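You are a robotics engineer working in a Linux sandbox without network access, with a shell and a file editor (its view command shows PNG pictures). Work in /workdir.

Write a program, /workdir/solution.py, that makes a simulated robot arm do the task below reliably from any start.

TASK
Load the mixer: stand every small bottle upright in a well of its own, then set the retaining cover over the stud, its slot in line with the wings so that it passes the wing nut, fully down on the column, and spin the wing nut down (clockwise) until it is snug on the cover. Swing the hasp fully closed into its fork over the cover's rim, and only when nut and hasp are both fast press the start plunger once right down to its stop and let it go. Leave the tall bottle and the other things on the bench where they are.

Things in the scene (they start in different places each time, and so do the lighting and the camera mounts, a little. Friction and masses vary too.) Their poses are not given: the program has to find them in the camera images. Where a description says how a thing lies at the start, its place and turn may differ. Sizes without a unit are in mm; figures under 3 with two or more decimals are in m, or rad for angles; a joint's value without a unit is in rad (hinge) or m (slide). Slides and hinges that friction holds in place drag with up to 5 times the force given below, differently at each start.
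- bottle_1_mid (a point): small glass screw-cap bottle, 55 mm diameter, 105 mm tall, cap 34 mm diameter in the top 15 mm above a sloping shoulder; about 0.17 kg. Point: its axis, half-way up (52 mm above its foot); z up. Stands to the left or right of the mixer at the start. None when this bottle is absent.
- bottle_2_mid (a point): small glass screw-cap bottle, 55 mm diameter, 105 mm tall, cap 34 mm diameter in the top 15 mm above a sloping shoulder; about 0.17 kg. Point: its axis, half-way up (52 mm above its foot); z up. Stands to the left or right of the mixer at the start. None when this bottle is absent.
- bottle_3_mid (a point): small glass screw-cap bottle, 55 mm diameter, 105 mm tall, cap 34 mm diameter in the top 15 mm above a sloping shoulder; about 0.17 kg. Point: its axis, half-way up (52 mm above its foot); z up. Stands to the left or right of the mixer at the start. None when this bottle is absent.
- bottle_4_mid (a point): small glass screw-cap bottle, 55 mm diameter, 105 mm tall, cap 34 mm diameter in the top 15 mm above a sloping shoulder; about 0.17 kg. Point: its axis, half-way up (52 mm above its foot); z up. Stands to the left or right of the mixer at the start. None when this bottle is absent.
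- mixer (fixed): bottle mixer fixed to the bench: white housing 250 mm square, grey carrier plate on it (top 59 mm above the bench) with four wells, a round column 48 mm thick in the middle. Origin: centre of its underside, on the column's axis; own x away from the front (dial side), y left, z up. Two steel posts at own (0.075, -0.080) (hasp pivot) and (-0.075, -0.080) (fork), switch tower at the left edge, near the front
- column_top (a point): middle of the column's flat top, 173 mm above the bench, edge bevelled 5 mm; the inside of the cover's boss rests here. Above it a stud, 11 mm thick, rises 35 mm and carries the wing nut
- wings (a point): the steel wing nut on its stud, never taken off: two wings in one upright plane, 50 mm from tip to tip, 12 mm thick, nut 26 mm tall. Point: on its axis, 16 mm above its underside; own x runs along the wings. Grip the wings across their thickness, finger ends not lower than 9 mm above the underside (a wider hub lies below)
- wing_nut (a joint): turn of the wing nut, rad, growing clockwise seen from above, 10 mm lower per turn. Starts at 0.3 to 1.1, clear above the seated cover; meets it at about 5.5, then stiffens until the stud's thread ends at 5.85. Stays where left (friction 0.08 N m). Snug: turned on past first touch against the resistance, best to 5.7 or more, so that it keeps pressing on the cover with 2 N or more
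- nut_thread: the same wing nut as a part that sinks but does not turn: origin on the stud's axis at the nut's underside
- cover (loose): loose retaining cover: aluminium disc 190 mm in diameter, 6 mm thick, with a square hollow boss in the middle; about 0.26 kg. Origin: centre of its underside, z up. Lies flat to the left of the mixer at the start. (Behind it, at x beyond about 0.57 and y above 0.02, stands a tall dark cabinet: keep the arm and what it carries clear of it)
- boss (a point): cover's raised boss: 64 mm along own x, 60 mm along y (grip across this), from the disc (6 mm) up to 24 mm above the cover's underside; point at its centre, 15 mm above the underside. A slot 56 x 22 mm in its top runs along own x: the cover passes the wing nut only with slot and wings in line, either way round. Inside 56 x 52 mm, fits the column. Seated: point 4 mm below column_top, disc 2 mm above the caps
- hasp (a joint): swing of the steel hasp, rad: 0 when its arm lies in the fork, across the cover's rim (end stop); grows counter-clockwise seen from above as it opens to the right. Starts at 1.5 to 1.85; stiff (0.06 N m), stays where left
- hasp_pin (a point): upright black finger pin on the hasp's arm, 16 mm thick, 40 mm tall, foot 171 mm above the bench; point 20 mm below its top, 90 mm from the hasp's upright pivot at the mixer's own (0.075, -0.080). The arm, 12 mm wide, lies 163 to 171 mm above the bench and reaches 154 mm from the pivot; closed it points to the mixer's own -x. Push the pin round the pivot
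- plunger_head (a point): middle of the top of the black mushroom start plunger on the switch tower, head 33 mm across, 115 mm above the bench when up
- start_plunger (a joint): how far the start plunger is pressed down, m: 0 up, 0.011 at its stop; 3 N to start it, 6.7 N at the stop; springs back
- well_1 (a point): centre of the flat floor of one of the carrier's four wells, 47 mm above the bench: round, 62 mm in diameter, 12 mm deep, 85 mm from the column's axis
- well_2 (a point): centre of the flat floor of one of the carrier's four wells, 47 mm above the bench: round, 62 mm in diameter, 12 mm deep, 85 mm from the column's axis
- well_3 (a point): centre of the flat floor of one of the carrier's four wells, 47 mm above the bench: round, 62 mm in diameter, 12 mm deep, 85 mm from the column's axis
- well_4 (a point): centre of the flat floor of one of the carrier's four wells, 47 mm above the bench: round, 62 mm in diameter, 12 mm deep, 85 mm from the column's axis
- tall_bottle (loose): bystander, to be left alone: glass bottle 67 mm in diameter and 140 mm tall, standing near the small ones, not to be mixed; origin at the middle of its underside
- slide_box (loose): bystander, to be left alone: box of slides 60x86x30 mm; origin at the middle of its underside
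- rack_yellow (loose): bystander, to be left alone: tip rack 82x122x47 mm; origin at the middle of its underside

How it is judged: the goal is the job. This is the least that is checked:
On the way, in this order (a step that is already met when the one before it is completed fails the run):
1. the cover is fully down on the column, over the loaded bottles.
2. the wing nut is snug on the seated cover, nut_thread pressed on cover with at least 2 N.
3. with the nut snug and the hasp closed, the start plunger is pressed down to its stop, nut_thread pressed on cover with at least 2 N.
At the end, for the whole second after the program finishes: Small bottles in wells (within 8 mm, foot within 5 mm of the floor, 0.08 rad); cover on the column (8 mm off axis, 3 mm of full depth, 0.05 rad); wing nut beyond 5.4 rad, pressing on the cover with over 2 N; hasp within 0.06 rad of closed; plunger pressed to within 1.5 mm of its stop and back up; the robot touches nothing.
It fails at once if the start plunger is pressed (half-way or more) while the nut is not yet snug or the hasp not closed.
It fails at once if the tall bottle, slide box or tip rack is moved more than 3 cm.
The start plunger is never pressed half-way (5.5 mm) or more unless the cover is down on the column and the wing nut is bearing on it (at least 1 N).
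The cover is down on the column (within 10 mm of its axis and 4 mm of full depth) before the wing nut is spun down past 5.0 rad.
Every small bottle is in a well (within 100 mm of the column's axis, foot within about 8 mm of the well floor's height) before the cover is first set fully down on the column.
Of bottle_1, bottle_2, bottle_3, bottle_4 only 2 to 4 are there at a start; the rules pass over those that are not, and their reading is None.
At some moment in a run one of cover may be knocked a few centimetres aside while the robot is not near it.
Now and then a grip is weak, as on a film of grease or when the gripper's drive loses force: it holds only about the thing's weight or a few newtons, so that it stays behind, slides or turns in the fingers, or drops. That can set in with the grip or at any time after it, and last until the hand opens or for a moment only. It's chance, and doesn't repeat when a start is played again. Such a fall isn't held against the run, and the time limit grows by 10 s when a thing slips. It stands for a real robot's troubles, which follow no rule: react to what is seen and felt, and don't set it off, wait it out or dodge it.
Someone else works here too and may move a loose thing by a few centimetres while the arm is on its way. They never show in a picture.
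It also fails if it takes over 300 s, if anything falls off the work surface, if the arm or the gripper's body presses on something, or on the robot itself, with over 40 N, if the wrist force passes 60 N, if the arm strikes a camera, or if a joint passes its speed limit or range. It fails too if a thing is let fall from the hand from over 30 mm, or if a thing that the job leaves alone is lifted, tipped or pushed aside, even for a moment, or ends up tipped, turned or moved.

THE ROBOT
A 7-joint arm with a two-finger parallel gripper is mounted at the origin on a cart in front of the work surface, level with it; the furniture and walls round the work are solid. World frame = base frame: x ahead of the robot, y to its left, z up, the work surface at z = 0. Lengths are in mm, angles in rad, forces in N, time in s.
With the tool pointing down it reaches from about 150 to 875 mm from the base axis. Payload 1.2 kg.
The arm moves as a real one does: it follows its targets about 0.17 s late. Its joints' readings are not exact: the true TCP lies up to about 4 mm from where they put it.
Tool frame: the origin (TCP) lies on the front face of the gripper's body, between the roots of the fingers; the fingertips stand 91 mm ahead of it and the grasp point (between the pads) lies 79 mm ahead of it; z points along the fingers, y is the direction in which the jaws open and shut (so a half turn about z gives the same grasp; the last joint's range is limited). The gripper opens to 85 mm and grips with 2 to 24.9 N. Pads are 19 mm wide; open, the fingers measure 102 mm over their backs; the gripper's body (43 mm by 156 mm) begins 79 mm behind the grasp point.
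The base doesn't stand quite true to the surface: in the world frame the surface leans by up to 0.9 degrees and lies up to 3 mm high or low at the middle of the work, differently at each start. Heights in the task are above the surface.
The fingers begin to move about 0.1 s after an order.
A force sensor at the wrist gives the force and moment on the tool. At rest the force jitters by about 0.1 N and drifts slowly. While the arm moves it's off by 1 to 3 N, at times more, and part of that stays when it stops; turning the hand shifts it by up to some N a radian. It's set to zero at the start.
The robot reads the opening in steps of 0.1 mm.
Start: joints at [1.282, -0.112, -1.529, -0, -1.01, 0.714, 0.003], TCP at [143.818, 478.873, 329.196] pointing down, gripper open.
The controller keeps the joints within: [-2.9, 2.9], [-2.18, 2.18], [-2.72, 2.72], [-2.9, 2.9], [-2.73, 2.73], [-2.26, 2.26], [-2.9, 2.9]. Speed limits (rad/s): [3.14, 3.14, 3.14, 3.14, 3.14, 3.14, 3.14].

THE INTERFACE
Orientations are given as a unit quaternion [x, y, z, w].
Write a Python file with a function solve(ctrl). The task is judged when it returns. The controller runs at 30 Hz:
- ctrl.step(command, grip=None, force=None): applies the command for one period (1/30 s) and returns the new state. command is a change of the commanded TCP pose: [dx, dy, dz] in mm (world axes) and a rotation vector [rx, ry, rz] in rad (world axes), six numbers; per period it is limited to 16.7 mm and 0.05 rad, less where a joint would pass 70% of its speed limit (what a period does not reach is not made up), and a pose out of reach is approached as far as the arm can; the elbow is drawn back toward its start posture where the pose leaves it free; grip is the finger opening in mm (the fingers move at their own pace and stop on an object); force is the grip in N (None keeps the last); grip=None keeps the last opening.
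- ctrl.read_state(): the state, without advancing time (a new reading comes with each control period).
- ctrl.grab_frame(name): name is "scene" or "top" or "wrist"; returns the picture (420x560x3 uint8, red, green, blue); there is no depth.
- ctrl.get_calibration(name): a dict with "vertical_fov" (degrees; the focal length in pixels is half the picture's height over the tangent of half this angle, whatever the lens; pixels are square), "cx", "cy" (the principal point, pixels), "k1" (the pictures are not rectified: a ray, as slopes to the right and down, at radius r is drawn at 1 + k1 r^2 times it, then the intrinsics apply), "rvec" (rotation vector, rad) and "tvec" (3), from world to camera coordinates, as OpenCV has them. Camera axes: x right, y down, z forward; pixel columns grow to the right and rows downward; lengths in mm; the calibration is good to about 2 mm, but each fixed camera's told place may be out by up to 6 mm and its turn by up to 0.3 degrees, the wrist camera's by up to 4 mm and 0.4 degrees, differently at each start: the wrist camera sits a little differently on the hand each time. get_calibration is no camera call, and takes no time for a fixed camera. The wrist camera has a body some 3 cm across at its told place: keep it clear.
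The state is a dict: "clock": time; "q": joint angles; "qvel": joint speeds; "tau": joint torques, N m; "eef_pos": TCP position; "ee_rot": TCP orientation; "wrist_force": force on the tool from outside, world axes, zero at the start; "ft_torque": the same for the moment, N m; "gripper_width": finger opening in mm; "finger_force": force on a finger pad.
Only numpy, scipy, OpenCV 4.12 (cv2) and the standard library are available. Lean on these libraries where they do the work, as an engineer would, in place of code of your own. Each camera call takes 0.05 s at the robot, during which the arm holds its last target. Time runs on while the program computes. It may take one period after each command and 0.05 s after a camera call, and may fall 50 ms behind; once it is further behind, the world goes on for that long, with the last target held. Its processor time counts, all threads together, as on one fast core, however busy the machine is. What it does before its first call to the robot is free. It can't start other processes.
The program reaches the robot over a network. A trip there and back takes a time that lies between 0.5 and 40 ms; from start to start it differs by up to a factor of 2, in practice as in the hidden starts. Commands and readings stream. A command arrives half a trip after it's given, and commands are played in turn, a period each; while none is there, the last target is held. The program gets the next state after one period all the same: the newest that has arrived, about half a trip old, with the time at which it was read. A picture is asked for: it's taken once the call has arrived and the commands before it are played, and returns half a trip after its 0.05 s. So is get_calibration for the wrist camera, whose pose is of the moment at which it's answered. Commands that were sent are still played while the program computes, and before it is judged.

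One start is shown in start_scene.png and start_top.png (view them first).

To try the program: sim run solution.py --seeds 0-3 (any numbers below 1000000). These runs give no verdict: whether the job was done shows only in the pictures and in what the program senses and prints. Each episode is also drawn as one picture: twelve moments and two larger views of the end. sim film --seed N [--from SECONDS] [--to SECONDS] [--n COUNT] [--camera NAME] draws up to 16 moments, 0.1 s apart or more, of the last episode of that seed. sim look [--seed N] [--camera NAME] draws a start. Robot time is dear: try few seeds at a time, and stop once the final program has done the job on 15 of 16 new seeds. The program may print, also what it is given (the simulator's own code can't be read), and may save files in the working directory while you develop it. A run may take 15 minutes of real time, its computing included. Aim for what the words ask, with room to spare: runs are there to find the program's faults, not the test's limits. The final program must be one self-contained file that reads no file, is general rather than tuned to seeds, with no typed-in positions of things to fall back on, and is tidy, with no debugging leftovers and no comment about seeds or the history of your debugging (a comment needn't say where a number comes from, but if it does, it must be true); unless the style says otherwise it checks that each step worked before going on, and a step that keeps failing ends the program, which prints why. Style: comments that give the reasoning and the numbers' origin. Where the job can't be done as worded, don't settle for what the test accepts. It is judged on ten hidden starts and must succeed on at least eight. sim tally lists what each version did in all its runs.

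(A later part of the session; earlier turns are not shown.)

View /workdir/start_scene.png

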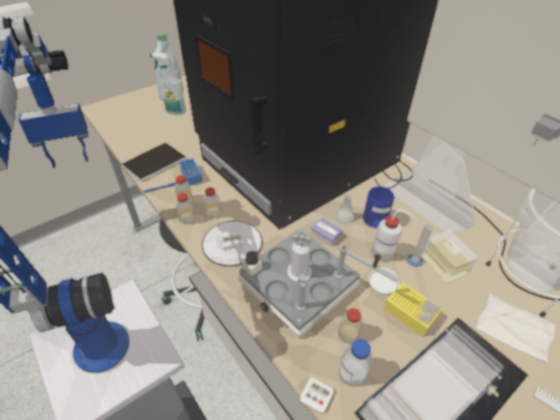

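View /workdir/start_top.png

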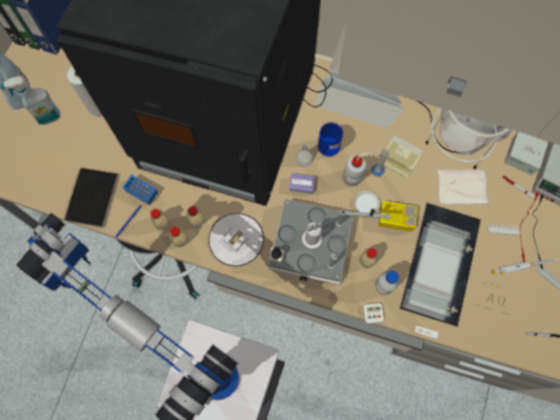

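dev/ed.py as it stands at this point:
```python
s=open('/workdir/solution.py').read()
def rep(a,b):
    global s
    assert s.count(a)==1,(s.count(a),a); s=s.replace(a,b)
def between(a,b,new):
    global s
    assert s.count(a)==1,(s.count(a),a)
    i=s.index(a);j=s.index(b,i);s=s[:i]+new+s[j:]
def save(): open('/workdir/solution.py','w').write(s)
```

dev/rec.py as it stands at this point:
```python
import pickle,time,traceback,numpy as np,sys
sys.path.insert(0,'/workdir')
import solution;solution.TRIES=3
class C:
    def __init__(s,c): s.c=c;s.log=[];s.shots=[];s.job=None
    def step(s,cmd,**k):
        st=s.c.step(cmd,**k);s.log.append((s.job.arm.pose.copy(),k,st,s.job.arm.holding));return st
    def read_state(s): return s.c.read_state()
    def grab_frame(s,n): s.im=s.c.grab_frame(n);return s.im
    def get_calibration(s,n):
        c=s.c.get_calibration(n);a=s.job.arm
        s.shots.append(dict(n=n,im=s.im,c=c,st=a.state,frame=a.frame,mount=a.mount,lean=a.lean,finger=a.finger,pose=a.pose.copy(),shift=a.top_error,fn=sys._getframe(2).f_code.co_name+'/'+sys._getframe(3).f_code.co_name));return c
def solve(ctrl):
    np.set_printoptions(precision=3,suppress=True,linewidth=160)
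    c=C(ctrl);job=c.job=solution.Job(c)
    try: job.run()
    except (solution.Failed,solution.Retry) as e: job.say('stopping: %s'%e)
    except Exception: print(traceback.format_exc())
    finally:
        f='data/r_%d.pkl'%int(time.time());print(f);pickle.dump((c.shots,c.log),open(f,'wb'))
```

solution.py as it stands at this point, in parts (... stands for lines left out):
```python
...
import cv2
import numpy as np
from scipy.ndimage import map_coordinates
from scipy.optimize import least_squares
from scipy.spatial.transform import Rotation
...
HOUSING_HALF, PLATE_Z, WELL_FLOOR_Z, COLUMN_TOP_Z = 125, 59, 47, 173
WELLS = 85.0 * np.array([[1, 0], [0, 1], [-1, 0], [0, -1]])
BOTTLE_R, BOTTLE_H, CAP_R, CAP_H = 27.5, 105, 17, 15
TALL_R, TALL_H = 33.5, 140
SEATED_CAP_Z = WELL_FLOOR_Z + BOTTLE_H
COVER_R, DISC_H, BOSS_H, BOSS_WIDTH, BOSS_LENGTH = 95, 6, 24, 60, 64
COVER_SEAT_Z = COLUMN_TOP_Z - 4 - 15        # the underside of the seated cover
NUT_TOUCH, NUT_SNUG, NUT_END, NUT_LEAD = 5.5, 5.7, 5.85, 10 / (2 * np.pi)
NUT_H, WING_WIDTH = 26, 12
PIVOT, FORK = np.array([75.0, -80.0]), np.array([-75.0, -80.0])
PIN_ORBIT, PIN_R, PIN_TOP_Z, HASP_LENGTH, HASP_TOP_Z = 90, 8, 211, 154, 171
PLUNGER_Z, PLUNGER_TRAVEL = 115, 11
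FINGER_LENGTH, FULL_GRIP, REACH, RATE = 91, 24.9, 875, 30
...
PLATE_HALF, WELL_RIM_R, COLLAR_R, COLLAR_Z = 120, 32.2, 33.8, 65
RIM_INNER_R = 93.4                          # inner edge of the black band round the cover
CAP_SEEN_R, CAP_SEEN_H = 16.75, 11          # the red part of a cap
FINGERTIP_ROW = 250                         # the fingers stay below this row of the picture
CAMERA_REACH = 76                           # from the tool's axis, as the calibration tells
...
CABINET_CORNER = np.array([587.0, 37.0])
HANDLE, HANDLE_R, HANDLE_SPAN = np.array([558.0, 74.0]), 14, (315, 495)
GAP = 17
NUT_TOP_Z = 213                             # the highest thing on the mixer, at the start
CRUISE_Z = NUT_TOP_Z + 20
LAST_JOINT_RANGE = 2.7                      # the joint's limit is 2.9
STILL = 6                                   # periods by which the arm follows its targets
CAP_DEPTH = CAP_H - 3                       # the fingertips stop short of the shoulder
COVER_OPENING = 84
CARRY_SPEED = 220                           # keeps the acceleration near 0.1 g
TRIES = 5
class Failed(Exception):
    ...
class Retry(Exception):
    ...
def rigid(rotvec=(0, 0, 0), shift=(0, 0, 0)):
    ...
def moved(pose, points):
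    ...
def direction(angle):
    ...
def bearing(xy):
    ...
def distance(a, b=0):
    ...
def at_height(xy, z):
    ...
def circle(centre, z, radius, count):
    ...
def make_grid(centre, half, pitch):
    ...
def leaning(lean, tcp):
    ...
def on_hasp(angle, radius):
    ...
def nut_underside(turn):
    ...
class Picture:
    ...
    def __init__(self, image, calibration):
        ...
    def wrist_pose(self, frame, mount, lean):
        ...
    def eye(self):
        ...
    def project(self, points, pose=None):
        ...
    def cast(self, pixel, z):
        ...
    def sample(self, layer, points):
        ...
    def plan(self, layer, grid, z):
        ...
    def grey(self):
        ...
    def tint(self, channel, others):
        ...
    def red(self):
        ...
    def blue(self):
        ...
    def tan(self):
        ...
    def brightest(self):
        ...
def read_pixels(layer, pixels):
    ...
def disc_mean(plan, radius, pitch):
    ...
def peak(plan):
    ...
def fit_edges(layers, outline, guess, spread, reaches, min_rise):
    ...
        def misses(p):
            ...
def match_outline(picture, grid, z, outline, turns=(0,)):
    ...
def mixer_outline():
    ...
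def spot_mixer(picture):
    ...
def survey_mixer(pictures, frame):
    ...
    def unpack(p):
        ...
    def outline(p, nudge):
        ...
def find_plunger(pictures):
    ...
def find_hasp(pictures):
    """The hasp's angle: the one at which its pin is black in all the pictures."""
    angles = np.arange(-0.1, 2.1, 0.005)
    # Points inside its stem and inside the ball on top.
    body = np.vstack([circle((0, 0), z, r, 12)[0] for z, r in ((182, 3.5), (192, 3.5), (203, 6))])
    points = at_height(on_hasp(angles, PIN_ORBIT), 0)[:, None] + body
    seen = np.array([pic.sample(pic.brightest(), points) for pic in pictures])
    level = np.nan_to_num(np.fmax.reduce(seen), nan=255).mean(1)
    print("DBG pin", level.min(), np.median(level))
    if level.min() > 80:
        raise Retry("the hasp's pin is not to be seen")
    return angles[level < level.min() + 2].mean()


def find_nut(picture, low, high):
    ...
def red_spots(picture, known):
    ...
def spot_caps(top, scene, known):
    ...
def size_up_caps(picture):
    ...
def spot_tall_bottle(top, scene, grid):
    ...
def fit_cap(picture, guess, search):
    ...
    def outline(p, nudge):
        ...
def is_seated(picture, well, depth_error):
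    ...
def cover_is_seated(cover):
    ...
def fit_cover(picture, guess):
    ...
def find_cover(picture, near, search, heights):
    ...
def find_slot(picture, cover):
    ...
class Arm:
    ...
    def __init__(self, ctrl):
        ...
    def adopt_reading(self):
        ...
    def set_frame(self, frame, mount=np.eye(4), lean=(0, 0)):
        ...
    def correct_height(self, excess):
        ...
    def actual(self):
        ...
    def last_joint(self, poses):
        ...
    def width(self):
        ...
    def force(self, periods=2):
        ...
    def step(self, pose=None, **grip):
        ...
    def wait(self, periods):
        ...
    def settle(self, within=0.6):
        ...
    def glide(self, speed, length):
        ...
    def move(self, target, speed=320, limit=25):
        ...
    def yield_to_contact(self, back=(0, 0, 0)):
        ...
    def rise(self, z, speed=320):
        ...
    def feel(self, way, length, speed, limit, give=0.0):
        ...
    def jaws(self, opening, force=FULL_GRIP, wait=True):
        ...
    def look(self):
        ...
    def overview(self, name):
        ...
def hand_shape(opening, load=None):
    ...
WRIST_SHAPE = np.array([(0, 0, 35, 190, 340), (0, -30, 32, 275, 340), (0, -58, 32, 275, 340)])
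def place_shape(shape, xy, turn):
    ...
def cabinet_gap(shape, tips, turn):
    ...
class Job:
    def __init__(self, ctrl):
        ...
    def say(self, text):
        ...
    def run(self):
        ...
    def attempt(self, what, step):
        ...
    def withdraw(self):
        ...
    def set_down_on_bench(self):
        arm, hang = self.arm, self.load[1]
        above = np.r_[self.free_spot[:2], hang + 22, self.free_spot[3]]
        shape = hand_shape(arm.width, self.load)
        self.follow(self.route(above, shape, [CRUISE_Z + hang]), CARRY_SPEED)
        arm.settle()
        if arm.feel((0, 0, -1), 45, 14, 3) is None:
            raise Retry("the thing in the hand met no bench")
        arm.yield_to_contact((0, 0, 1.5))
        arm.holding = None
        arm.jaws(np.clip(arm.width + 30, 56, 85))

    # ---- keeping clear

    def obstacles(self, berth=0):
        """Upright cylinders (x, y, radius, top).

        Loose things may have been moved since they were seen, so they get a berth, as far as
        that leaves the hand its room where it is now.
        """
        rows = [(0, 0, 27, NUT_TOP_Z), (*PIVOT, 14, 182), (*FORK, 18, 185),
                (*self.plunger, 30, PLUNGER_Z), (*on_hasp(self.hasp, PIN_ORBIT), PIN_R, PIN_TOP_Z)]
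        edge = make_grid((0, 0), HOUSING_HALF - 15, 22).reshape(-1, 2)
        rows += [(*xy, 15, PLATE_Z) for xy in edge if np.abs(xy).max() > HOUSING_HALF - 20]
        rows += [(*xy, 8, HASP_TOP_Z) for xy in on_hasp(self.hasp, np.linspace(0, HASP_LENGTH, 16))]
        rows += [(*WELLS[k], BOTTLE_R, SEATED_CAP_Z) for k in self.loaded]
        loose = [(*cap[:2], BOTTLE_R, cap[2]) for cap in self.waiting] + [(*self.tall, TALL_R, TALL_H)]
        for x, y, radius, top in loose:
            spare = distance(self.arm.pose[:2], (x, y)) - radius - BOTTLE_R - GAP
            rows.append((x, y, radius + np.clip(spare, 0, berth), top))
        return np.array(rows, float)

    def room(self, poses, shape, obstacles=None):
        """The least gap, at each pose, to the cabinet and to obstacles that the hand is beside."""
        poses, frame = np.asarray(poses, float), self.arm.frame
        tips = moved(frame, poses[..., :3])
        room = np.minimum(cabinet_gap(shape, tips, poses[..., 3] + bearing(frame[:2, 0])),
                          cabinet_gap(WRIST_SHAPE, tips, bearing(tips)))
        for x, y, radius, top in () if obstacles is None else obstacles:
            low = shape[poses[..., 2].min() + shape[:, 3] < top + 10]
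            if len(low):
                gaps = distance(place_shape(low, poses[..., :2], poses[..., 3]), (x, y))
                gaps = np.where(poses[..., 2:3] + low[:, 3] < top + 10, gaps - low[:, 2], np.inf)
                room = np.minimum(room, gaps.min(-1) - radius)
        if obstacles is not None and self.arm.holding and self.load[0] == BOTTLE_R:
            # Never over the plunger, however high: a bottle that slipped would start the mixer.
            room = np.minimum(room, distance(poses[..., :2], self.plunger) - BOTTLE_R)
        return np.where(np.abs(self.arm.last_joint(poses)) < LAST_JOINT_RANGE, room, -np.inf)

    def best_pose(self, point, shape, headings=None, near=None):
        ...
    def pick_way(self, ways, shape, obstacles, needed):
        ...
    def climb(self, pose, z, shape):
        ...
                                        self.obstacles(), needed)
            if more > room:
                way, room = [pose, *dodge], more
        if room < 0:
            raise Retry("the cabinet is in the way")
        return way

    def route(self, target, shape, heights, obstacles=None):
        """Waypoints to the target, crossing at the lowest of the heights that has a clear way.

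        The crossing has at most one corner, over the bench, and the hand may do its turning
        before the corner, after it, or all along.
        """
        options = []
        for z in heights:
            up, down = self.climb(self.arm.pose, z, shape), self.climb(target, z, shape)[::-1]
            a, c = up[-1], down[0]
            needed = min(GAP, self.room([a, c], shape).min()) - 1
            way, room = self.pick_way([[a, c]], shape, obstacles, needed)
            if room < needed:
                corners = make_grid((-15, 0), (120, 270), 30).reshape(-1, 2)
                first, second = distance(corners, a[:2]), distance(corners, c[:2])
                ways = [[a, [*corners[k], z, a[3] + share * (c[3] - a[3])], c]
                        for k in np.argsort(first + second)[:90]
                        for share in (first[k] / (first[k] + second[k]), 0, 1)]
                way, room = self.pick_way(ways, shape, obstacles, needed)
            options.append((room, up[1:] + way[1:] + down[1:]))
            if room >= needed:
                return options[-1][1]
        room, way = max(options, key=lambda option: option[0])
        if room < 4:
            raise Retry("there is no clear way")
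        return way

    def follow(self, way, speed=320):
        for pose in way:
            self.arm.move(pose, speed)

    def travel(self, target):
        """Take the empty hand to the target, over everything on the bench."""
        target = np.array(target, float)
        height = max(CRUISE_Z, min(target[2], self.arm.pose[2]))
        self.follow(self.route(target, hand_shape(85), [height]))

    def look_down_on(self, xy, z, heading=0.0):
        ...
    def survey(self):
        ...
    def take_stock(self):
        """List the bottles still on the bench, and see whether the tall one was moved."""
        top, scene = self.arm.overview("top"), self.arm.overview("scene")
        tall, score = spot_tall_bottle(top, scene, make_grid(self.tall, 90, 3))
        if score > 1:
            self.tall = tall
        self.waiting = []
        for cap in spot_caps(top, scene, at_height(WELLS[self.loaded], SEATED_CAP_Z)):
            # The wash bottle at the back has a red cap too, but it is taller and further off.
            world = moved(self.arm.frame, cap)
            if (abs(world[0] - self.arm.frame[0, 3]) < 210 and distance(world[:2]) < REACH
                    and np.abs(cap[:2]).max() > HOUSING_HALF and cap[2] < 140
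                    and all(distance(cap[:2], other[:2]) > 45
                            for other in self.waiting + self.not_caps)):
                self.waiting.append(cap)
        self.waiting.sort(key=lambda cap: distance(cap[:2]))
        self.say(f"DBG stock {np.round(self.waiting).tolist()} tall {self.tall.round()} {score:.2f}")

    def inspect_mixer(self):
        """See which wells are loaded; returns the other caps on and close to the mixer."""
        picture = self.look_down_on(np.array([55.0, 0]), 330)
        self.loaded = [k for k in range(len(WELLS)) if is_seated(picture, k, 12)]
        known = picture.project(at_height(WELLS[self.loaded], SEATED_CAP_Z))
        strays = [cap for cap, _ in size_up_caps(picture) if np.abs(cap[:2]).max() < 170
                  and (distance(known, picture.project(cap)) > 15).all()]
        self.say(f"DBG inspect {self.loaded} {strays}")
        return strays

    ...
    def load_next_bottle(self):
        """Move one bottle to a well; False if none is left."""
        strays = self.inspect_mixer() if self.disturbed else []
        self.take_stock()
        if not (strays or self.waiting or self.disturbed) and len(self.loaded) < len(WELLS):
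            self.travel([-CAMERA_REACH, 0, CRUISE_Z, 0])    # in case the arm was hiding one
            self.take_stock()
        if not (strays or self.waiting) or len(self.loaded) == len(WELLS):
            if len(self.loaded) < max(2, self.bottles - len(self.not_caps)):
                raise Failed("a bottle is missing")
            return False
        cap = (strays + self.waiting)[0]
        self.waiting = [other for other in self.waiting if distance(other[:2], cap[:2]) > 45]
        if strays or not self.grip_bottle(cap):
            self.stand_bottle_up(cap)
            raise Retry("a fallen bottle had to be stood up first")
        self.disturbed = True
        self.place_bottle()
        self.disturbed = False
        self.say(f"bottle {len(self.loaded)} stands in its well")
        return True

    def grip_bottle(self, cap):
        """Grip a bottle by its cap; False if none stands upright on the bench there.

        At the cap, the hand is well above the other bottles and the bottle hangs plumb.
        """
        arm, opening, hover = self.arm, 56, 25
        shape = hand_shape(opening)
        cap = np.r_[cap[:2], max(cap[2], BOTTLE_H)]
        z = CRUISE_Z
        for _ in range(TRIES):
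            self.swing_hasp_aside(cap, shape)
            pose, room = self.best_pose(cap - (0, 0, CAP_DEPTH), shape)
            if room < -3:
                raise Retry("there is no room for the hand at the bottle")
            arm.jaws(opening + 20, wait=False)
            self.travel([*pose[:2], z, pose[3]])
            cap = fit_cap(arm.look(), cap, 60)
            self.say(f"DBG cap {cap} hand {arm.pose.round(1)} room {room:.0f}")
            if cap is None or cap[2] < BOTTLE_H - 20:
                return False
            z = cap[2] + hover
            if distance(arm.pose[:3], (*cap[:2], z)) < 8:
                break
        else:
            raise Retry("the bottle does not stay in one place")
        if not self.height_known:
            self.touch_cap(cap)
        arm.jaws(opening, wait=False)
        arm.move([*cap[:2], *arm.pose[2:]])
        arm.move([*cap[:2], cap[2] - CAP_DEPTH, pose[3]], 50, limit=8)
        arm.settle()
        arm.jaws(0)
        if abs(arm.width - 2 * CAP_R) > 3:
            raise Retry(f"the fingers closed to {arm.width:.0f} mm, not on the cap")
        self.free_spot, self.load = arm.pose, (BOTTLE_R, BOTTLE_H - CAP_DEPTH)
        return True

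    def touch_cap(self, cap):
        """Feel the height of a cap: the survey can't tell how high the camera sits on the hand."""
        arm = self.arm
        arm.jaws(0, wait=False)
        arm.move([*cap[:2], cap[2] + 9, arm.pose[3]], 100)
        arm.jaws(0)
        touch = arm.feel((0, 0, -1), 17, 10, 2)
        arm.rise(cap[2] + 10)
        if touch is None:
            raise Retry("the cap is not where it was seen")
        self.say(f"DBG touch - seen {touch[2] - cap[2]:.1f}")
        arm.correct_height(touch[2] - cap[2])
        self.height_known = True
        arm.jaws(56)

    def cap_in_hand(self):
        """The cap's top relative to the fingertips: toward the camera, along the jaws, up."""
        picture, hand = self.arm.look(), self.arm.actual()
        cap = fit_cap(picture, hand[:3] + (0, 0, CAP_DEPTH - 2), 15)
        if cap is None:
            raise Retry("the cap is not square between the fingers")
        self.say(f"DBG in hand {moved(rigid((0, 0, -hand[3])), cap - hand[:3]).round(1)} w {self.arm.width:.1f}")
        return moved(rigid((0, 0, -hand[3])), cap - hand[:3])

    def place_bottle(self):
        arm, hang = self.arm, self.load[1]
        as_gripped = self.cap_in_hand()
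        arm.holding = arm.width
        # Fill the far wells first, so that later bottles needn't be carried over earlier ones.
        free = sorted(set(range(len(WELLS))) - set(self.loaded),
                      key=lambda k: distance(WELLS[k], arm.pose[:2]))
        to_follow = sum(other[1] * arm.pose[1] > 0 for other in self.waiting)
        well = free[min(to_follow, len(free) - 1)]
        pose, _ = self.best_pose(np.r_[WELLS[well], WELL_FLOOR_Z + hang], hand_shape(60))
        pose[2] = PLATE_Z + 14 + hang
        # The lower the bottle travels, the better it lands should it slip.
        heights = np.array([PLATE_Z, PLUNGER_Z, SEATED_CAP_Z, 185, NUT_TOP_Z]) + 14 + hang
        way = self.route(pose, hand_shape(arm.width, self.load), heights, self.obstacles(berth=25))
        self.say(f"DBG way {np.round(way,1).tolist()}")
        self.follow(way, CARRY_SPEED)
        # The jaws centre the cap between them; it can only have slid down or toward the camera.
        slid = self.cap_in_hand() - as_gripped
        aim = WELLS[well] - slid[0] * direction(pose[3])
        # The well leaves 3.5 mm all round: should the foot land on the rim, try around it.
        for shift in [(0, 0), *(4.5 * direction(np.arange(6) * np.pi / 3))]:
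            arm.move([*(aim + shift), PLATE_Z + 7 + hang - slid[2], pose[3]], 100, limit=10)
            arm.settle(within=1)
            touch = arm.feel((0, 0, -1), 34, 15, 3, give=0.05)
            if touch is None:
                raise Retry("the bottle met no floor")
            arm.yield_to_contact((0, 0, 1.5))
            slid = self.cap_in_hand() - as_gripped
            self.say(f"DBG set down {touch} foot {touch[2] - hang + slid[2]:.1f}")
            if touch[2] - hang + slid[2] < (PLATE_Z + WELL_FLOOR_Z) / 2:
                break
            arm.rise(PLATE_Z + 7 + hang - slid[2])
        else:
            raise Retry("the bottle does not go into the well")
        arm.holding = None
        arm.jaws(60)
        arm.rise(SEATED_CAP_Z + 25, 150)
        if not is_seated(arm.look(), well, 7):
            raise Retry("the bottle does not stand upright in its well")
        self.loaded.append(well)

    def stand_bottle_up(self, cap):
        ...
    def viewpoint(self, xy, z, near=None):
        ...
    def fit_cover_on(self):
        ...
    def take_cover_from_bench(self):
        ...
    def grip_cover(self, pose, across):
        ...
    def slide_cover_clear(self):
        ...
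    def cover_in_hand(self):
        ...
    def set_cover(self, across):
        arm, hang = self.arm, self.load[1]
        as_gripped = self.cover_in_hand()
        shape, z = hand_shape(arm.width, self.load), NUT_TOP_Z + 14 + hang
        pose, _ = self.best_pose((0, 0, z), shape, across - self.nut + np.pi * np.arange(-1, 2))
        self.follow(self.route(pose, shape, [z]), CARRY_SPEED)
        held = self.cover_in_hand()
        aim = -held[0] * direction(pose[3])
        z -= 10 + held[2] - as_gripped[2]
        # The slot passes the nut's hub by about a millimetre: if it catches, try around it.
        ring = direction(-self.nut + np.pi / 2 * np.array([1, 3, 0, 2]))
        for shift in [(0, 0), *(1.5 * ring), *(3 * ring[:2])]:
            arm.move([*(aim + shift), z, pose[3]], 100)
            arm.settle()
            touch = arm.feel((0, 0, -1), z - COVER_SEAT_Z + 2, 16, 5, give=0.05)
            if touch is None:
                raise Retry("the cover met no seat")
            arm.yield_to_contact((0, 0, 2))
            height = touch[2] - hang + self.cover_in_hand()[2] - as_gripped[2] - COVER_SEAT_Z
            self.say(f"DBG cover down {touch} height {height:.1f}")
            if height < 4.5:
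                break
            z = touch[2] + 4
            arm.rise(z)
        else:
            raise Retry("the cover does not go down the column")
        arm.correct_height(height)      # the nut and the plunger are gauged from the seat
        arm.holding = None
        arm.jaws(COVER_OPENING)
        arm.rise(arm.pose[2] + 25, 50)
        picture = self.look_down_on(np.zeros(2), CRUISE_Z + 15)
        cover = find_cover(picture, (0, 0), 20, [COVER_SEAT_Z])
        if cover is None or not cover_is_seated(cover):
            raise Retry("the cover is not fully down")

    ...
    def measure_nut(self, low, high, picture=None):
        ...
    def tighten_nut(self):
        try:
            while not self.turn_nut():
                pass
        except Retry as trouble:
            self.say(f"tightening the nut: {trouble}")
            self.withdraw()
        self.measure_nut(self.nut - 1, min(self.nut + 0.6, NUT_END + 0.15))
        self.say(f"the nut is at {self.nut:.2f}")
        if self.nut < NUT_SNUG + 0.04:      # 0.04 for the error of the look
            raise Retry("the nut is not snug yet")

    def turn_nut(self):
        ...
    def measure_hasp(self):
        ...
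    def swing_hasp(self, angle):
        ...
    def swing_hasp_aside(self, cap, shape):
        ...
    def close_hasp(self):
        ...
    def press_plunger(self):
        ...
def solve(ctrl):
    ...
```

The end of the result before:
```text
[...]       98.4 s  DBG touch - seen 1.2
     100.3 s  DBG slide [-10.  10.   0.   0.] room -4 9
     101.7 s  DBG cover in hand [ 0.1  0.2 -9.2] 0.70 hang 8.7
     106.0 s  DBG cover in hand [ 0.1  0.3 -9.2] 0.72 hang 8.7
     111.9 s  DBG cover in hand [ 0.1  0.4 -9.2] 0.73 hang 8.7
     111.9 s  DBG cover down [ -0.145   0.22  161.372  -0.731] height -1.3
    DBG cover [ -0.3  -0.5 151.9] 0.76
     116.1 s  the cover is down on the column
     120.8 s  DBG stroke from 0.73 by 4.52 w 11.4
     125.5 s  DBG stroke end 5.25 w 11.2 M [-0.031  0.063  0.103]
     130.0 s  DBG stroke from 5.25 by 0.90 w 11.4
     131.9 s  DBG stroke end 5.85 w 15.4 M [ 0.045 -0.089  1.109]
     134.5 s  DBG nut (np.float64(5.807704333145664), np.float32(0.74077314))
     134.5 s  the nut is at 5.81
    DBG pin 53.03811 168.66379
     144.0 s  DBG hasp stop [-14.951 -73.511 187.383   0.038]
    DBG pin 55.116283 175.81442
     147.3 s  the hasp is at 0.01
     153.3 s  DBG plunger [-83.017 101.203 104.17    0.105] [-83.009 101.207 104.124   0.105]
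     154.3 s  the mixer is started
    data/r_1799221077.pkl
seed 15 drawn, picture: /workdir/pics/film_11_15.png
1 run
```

```bash
cd /workdir/dev; python3 - <<'E'
from ed import *
rep("if level.min() > 80:","if level.min() > 0.6 * np.median(level):")
rep("if self.nut < NUT_SNUG + 0.04:      # 0.04 for the error of the look","if self.nut < NUT_SNUG:")
save()
s=open('rec.py').read()
s=s.replace("        st=s.c.step(cmd,**k)","""        j=s.job;a=j.arm
        if a.holding and j.load[0]<50 and len(j.loaded) not in s.done and j.disturbed and np.linalg.norm(a.pose[:2]-j.free_spot[:2])>DROP[len(j.loaded)]:
            s.done.add(len(j.loaded));s.t=0;j.say('HOOK drop at %s'%a.pose)
        s.t+=1
        if s.t==1: k=dict(grip=38,force=24)
        if s.t==7: k=dict(grip=0,force=24)
        st=s.c.step(cmd,**k)""").replace("s.job=None","s.job=None;s.done=set();s.t=99").replace("class C:","DROP=[60,190,260,999]\nsolution.TRIES=5\nsolution.Job.fit_cover_on=lambda s:1/0\nclass C:")
open('drop.py','w').write(s)
E
cd ..; sim run dev/drop.py --seeds 3
```

View /workdir/pics/film_11_15.png

```text
seed 3: ran (63.9 s, 1.42 s of it while the program computed)
  peaks (forces smoothed over 0.04 s; joint_speed as a share of its limit): {'wrist_N': 5.47, 'joint_speed': 0.42}; upsets: ['cover knocked at 41.7 s']
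  printed:
       0.0 s  DBG stock [[31.0, -187.0, 113.0], [-65.0, -188.0, 109.0], [-10.0, 412.0, 105.0], [-59.0, 495.0, 105.0]] tall [-129  561] 1.39
    DBG pin 30.154175 199.36845
      16.9 s  4 bottles; mixer at [ 514. -150.    1.], hasp at 1.65
      16.9 s  DBG share 0.59 rough [ 511. -153.] rot [ 0.004 -0.019  0.022] lean [0.004 0.002] mount [ 1.4  0.2 -0.1] plunger [-83 102] nut (np.float64(0.37), np.float32(0.65431595))
      16.9 s  DBG stock [[32.0, -187.0, 103.0], [-66.0, -187.0, 103.0], [2.0, 414.0, 97.0], [-45.0, 497.0, 99.0]] tall [-111  573] 1.41
      20.8 s  DBG cap [  30.197 -186.745   99.069] hand [  31.8 -187.4  233.     0.1] room 15
      25.2 s  DBG cap [  30.821 -186.054  103.22 ] hand [  30.2 -186.7  124.1   -3.1] room 15
      28.0 s  DBG touch - seen -1.0
      30.6 s  DBG in hand [-0.7 -0.3 10.8] w 32.2
      30.6 s  DBG way [[30.8, -186.1, 292.0, -3.1], [15.0, -150.0, 292.0, -3.0], [85.0, 0.0, 292.0, -2.6], [85.0, 0.0, 166.0, -2.6]]
      33.2 s  HOOK drop at [  28.798 -120.433  292.      -2.924]
      33.7 s  loading a bottle: it slipped out of the fingers
      37.8 s  DBG inspect [] [array([  26.736, -155.697,   -4.313])]
      37.8 s  DBG stock [[25.0, -146.0, 37.0], [-71.0, -206.0, 105.0], [2.0, 413.0, 99.0], [-45.0, 497.0, 99.0]] tall [-111  573] 1.41
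      40.9 s  DBG stray [(array([  27.116, -144.8  ,   32.526]), np.float64(-2.8616532646819053))]
      41.9 s  DBG stray [(array([  27.553, -144.963,   28.179]), np.float64(-2.865638987985534))]
      41.9 s  DBG stray pose [  27.553 -144.963   21.179   -1.295] -30.14470403793614
      41.9 s  loading a bottle: there is no room for the hand at the fallen bottle
      44.5 s  DBG inspect [] [array([  27.354, -155.604,   -5.375])]
      44.5 s  DBG stock [[25.0, -146.0, 37.0], [-71.0, -206.0, 105.0], [2.0, 413.0, 99.0], [-45.0, 497.0, 99.0]] tall [-111  573] 1.41
      47.7 s  DBG stray [(array([  27.311, -144.708,   30.565]), np.float64(-2.8613759739683715))]
      48.6 s  DBG stray [(array([  27.575, -144.975,   25.687]), np.float64(-2.865644684019957))]
      48.6 s  DBG stray pose [  27.575 -144.975   18.687   -1.295] -30.128565290583296
      48.6 s  loading a bottle: there is no room for the hand at the fallen bottle
      51.2 s  DBG inspect [] [array([  27.343, -155.602,   -5.378])]
      51.2 s  DBG stock [[25.0, -146.0, 37.0], [-71.0, -206.0, 105.0], [2.0, 413.0, 99.0], [-45.0, 497.0, 99.0]] tall [-111  573] 1.41
      54.4 s  DBG stray [(array([  27.373, -144.691,   32.641]), np.float64(-2.857980890322824))]
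      55.3 s  DBG stray [(array([  27.408, -144.993,   25.817]), np.float64(-2.8656014576366275))]
      55.3 s  DBG stray pose [  27.408 -144.993   18.817   -1.295] -30.28911747187386
      55.3 s  loading a bottle: there is no room for the hand at the fallen bottle
      57.9 s  DBG inspect [] [array([  27.316, -156.277,   -5.435])]
      57.9 s  DBG stock [[25.0, -146.0, 37.0], [-71.0, -206.0, 105.0], [2.0, 413.0, 99.0], [-45.0, 497.0, 99.0]] tall [-111  573] 1.41
      61.0 s  DBG stray [(array([  27.278, -144.742,   28.053]), np.float64(-2.8584725852382102))]
      62.0 s  DBG stray [(array([  27.42 , -144.929,   30.865]), np.float64(-2.8650395683793466))]
      62.0 s  DBG stray pose [  27.42  -144.929   23.865   -1.294] -30.248017630898453
      62.0 s  loading a bottle: there is no room for the hand at the fallen bottle
      62.5 s  stopping: loading a bottle failed 5 times; last: there is no room for the hand at the fallen bottle
    data/r_1799221181.pkl
seed 3 drawn, picture: /workdir/pics/film_12_3.png
1 run
```

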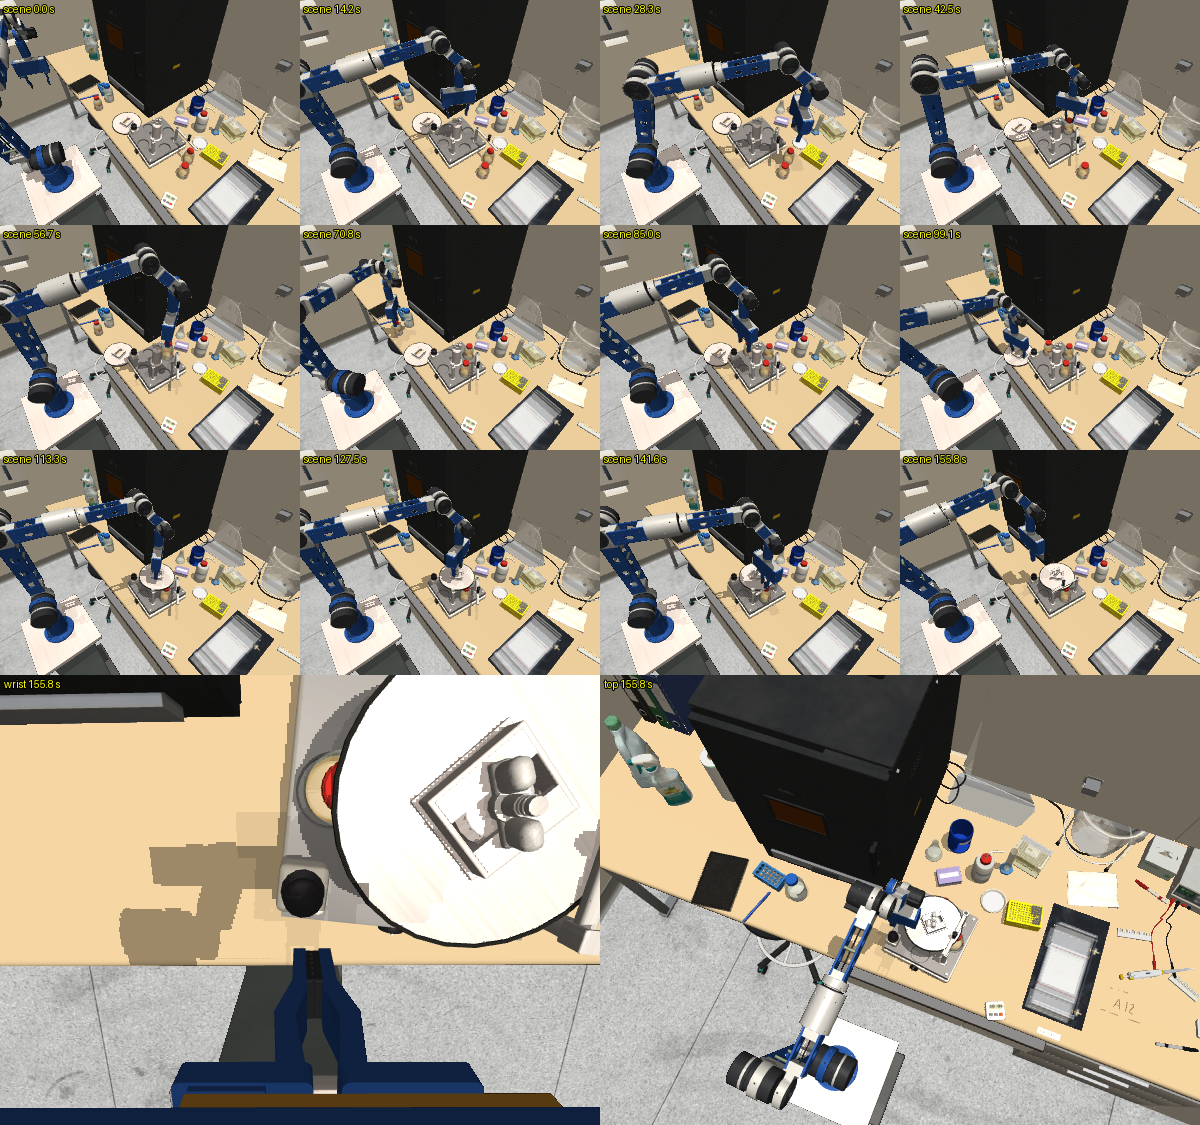

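```bash
cd /workdir/dev; python3 - <<'E'
from ed import *
rep('''        if obstacles is not None and self.arm.holding and self.load[0] == BOTTLE_R:''','''        if obstacles is not None and shape[-1, 2] == BOTTLE_R:''')
between('''        cap = (strays + self.waiting)[0]''','''        self.say(f"bottle {len''','''        cap = (strays + self.waiting)[0]
        self.waiting = [other for other in self.waiting if distance(other[:2], cap[:2]) > 45]
        if strays or not self.reach_bottle(cap):
            self.stand_bottle_up(cap)
            raise Retry("a fallen bottle had to be stood up first")
        well, way = self.choose_well()
        self.grip_bottle()
        self.disturbed = True
        self.place_bottle(well, way)
        self.disturbed = False
''')
rep('''        self.waiting.sort(key=lambda cap: distance(cap[:2]))''','''        # Nearest first clears the way for the rest; a fallen one needs the most room of all.
        self.waiting.sort(key=lambda cap: (cap[2] < 65, distance(cap[:2])))''')
rep('''if np.abs(cap[:2]).max() < 170
''','''if np.abs(cap[:2]).max() < 170 and cap[2] > 60
''')
rep("returns the other caps on and close to the mixer","returns the other caps on the mixer")
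rep("np.abs(cap[:2]).max() < 170 and cap[2] > 60\n                  and","np.abs(cap[:2]).max() < HOUSING_HALF + 10\n                  and")
rep('''    def grip_bottle(self, cap):
        """Grip a bottle by its cap; False if none stands upright on the bench there.
''','''    def reach_bottle(self, cap):
        """Put the open jaws round a bottle's cap; False if none stands upright there.
''')
between('''        arm.settle()
        arm.jaws(0)
        if abs(arm.width - 2 * CAP_R) > 3:''','    def touch_cap','''        arm.settle()
        self.load = BOTTLE_R, BOTTLE_H - CAP_DEPTH
        return True

    def choose_well(self):
        """The free well to which the bottle can be carried lowest, and the way there.

        The lower it travels, the better it lands should it slip.
        """
        shape, hang = hand_shape(2 * CAP_R, self.load), self.load[1]
        free = sorted(set(range(len(WELLS))) - set(self.loaded),
                      key=lambda k: distance(WELLS[k], self.arm.pose[:2]))
        obstacles = self.obstacles(berth=25)
        options = []
        for foot in (PLATE_Z, PLUNGER_Z, SEATED_CAP_Z, 185, NUT_TOP_Z):
            for well in free:
                pose, _ = self.best_pose(np.r_[WELLS[well], WELL_FLOOR_Z + hang], hand_shape(60))
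                pose[2] = PLATE_Z + 14 + hang
                way, spare = self.plan(pose, shape, foot + 14 + hang, obstacles)
                if spare >= 0:
                    return well, way
                options.append((spare, well, way))
        spare, well, way = max(options, key=lambda option: option[0])
        if spare < 5 - GAP:
            raise Retry("there is no clear way to a well")
        return well, way

    def grip_bottle(self):
        arm = self.arm
        arm.jaws(0)
        if abs(arm.width - 2 * CAP_R) > 3:
            raise Retry(f"the fingers closed to {arm.width:.0f} mm, not on the cap")
        self.free_spot = arm.pose

''')
between('''    def place_bottle(self):''','''        self.say(f"DBG way''','''    def place_bottle(self, well, way):
        arm, hang, pose = self.arm, self.load[1], way[-1]
        as_gripped = self.cap_in_hand()
        arm.holding = arm.width
''')
between('    def route(','    def follow(','''    def plan(self, target, shape, z, obstacles=None):
        """Waypoints to the target, crossing at height z; and the room it has to spare.

        The crossing has at most one corner, over the bench, and the hand may do its turning
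        before the corner, after it, or all along.
        """
        up, down = self.climb(self.arm.pose, z, shape), self.climb(target, z, shape)[::-1]
        a, c = up[-1], down[0]
        needed = min(GAP, self.room([a, c], shape).min()) - 1
        way, room = self.pick_way([[a, c]], shape, obstacles, needed)
        if room < needed <= self.room([a, c], shape, obstacles).min():
            corners = make_grid((-30, 0), (120, 270), 30).reshape(-1, 2)
            first, second = distance(corners, a[:2]), distance(corners, c[:2])
            ways = [[a, [*corners[k], z, a[3] + share * (c[3] - a[3])], c]
                    for k in np.argsort(first + second)[:90]
                    for share in (first[k] / (first[k] + second[k]), 0, 1)]
            way, room = self.pick_way(ways, shape, obstacles, needed)
        return up[1:] + way[1:] + down[1:], room - needed

    def route(self, target, shape, z):
        """Waypoints to the target at a height where only the cabinet can be in the way."""
        way, spare = self.plan(target, shape, z)
        if spare < -8:
            raise Retry("there is no clear way past the cabinet")
        return way

''')
rep("self.route(above, shape, [CRUISE_Z + hang])","self.route(above, shape, CRUISE_Z + hang)")
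rep("hand_shape(85), [height])","hand_shape(85), height)")
rep("self.route(pose, shape, [z])","self.route(pose, shape, z)")
save()
s=open('rec.py').read()
s=s.replace("class C:","""solution.TRIES=4
solution.Job.fit_cover_on=lambda s:1/0
pb=solution.Job.place_bottle
def topple(j,w,way):
    a=j.arm
    if a.pose[1]>0 and not hasattr(j,'did'):
        j.did=1;a.jaws(60);p=a.pose.copy();a.rise(130);a.jaws(0);a.move(p+(0,-35,37,0));a.move(p+(0,-35,0,0));a.move(p+(0,45,0,0),60);a.rise(200);a.wait(60);raise solution.Retry('HOOK toppled')
    return pb(j,w,way)
solution.Job.place_bottle=topple
class C:""")
open('drop.py','w').write(s)
E
cd ..; sim run dev/drop.py --seeds 8
```

```text
seed 8: ran (99.15 s, 1.77 s of it while the program computed)
  peaks (forces smoothed over 0.04 s; joint_speed as a share of its limit): {'wrist_N': 6.73, 'joint_speed': 0.45}; upsets: ['cover knocked at 29.2 s', 'bottle_1 was moved 16 mm at 54.0 s']
  printed:
       0.0 s  DBG stock [[-93.0, -222.0, 113.0], [5.0, 426.0, 103.0]] tall [   3 -303] 1.43
    DBG pin 23.853737 222.41156
      16.7 s  2 bottles; mixer at [ 518. -128.    3.], hasp at 1.63
      16.7 s  DBG share 0.67 rough [ 517. -123.] rot [-0.002  0.004  0.072] lean [0.004 0.005] mount [-0.2  1.3 -0.5] plunger [-83 101] nut (np.float64(0.9999999999999999), np.float32(0.7912696))
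      16.7 s  DBG stock [[-99.0, -220.0, 119.0], [7.0, 424.0, 107.0]] tall [  -3 -300] 1.50
      19.9 s  DBG cap [ -95.583 -217.704   95.265] hand [ -98.7 -220.3  233.     0. ] room 39
      21.8 s  DBG cap [ -93.348 -217.353  102.168] hand [ -95.6 -217.7  120.3    0. ] room 35
      24.3 s  DBG touch - seen 1.7
      27.1 s  DBG in hand [ 0.5  0.2 12.7] w 32.5
      27.1 s  DBG way [[-93.3, -217.4, 166.0, 0.0], [0.0, -85.0, 166.0, -0.8], [0.0, -85.0, 166.0, -0.8]]
      27.6 s  loading a bottle: it slipped out of the fingers
      31.5 s  DBG inspect [] []
      31.5 s  DBG stock [[-101.0, -218.0, 119.0], [7.0, 424.0, 107.0]] tall [  -3 -300] 1.50
      34.1 s  DBG cap [ -97.201 -215.391   96.699] hand [-101.2 -218.   233.     0. ] room 37
      36.0 s  DBG cap [ -95.724 -215.011  101.677] hand [ -97.2 -215.4  121.7    0. ] room 34
      38.6 s  DBG in hand [ 0.9  0.1 13.2] w 32.2
      38.6 s  DBG way [[-95.7, -215.0, 166.0, 0.0], [0.0, -85.0, 166.0, -0.8], [0.0, -85.0, 166.0, -0.8]]
      42.1 s  DBG in hand [ 0.2  0.  12.5] w 32.2
      45.5 s  DBG in hand [ 0.8  0.  13.3] w 32.2
      45.5 s  DBG set down [  0.363 -85.361 136.966  -0.8  ] foot 44.1
    DBG seated [ 1.1 -1.1 -2. ]
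      47.2 s  bottle 1 stands in its well
      47.2 s  DBG stock [[7.0, 424.0, 107.0]] tall [  -3 -300] 1.50
      52.8 s  DBG cap [ 11.32  431.432 100.082] hand [  7.4 423.8 233.    2.4] room 27
      55.0 s  DBG cap [ 20.255 444.658 103.248] hand [ 11.3 431.4 125.1   2.5] room 26
      58.0 s  DBG cap [ 20.811 444.251 102.038] hand [ 20.3 444.7 128.2   2.5] room 17
      68.4 s  loading a bottle: HOOK toppled
    DBG seated [ -0.8  -4.2 -11.6]
      74.8 s  DBG inspect [3] []
      74.8 s  DBG stock [[20.0, 451.0, 107.0]] tall [  -3 -300] 1.50
      80.1 s  DBG cap [ 24.035 458.465  99.129] hand [ 19.7 451.1 233.    2.5] room 18
      82.0 s  DBG cap [ 23.207 458.863 102.228] hand [ 24.  458.5 124.1   2.5] room 14
      84.8 s  DBG in hand [ 0.8  0.1 13.5] w 32.7
      84.8 s  DBG way [[23.2, 458.9, 222.0, 2.5], [-60.0, 150.0, 222.0, 2.1], [0.0, 85.0, 222.0, 2.0], [0.0, 85.0, 166.0, 2.0]]
      90.0 s  DBG in hand [ 0.7  0.2 13.9] w 32.7
      93.1 s  DBG in hand [ 0.8  0.1 13.9] w 32.7
      93.1 s  DBG set down [  0.022  85.377 136.926   2.   ] foot 44.3
    DBG seated [-0.1  0.6 -2. ]
      94.8 s  bottle 2 stands in its well
      94.8 s  DBG stock [] tall [  -3 -300] 1.50
      97.6 s  DBG stock [] tall [  -3 -300] 1.50
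    Traceback (most recent call last):
      File "/workdir/dev/drop.py", line 25, in solve
        try: job.run()
             ~~~~~~~^^
      File "/workdir/solution.py", line 694, in run
        self.attempt("fitting the cover", self.fit_cover_on)
        ~~~~~~~~~~~~^^^^^^^^^^^^^^^^^^^^^^^^^^^^^^^^^^^^^^^^
      File "/workdir/solution.py", line 702, in attempt
        return step()
      File "/workdir/dev/drop.py", line 5, in <lambda>
        solution.Job.fit_cover_on=lambda s:1/0
                                           ~^~
    ZeroDivisionError: division by zero
    
    data/r_1799221359.pkl
seed 8 drawn, picture: /workdir/pics/film_13_8.png
1 run
```

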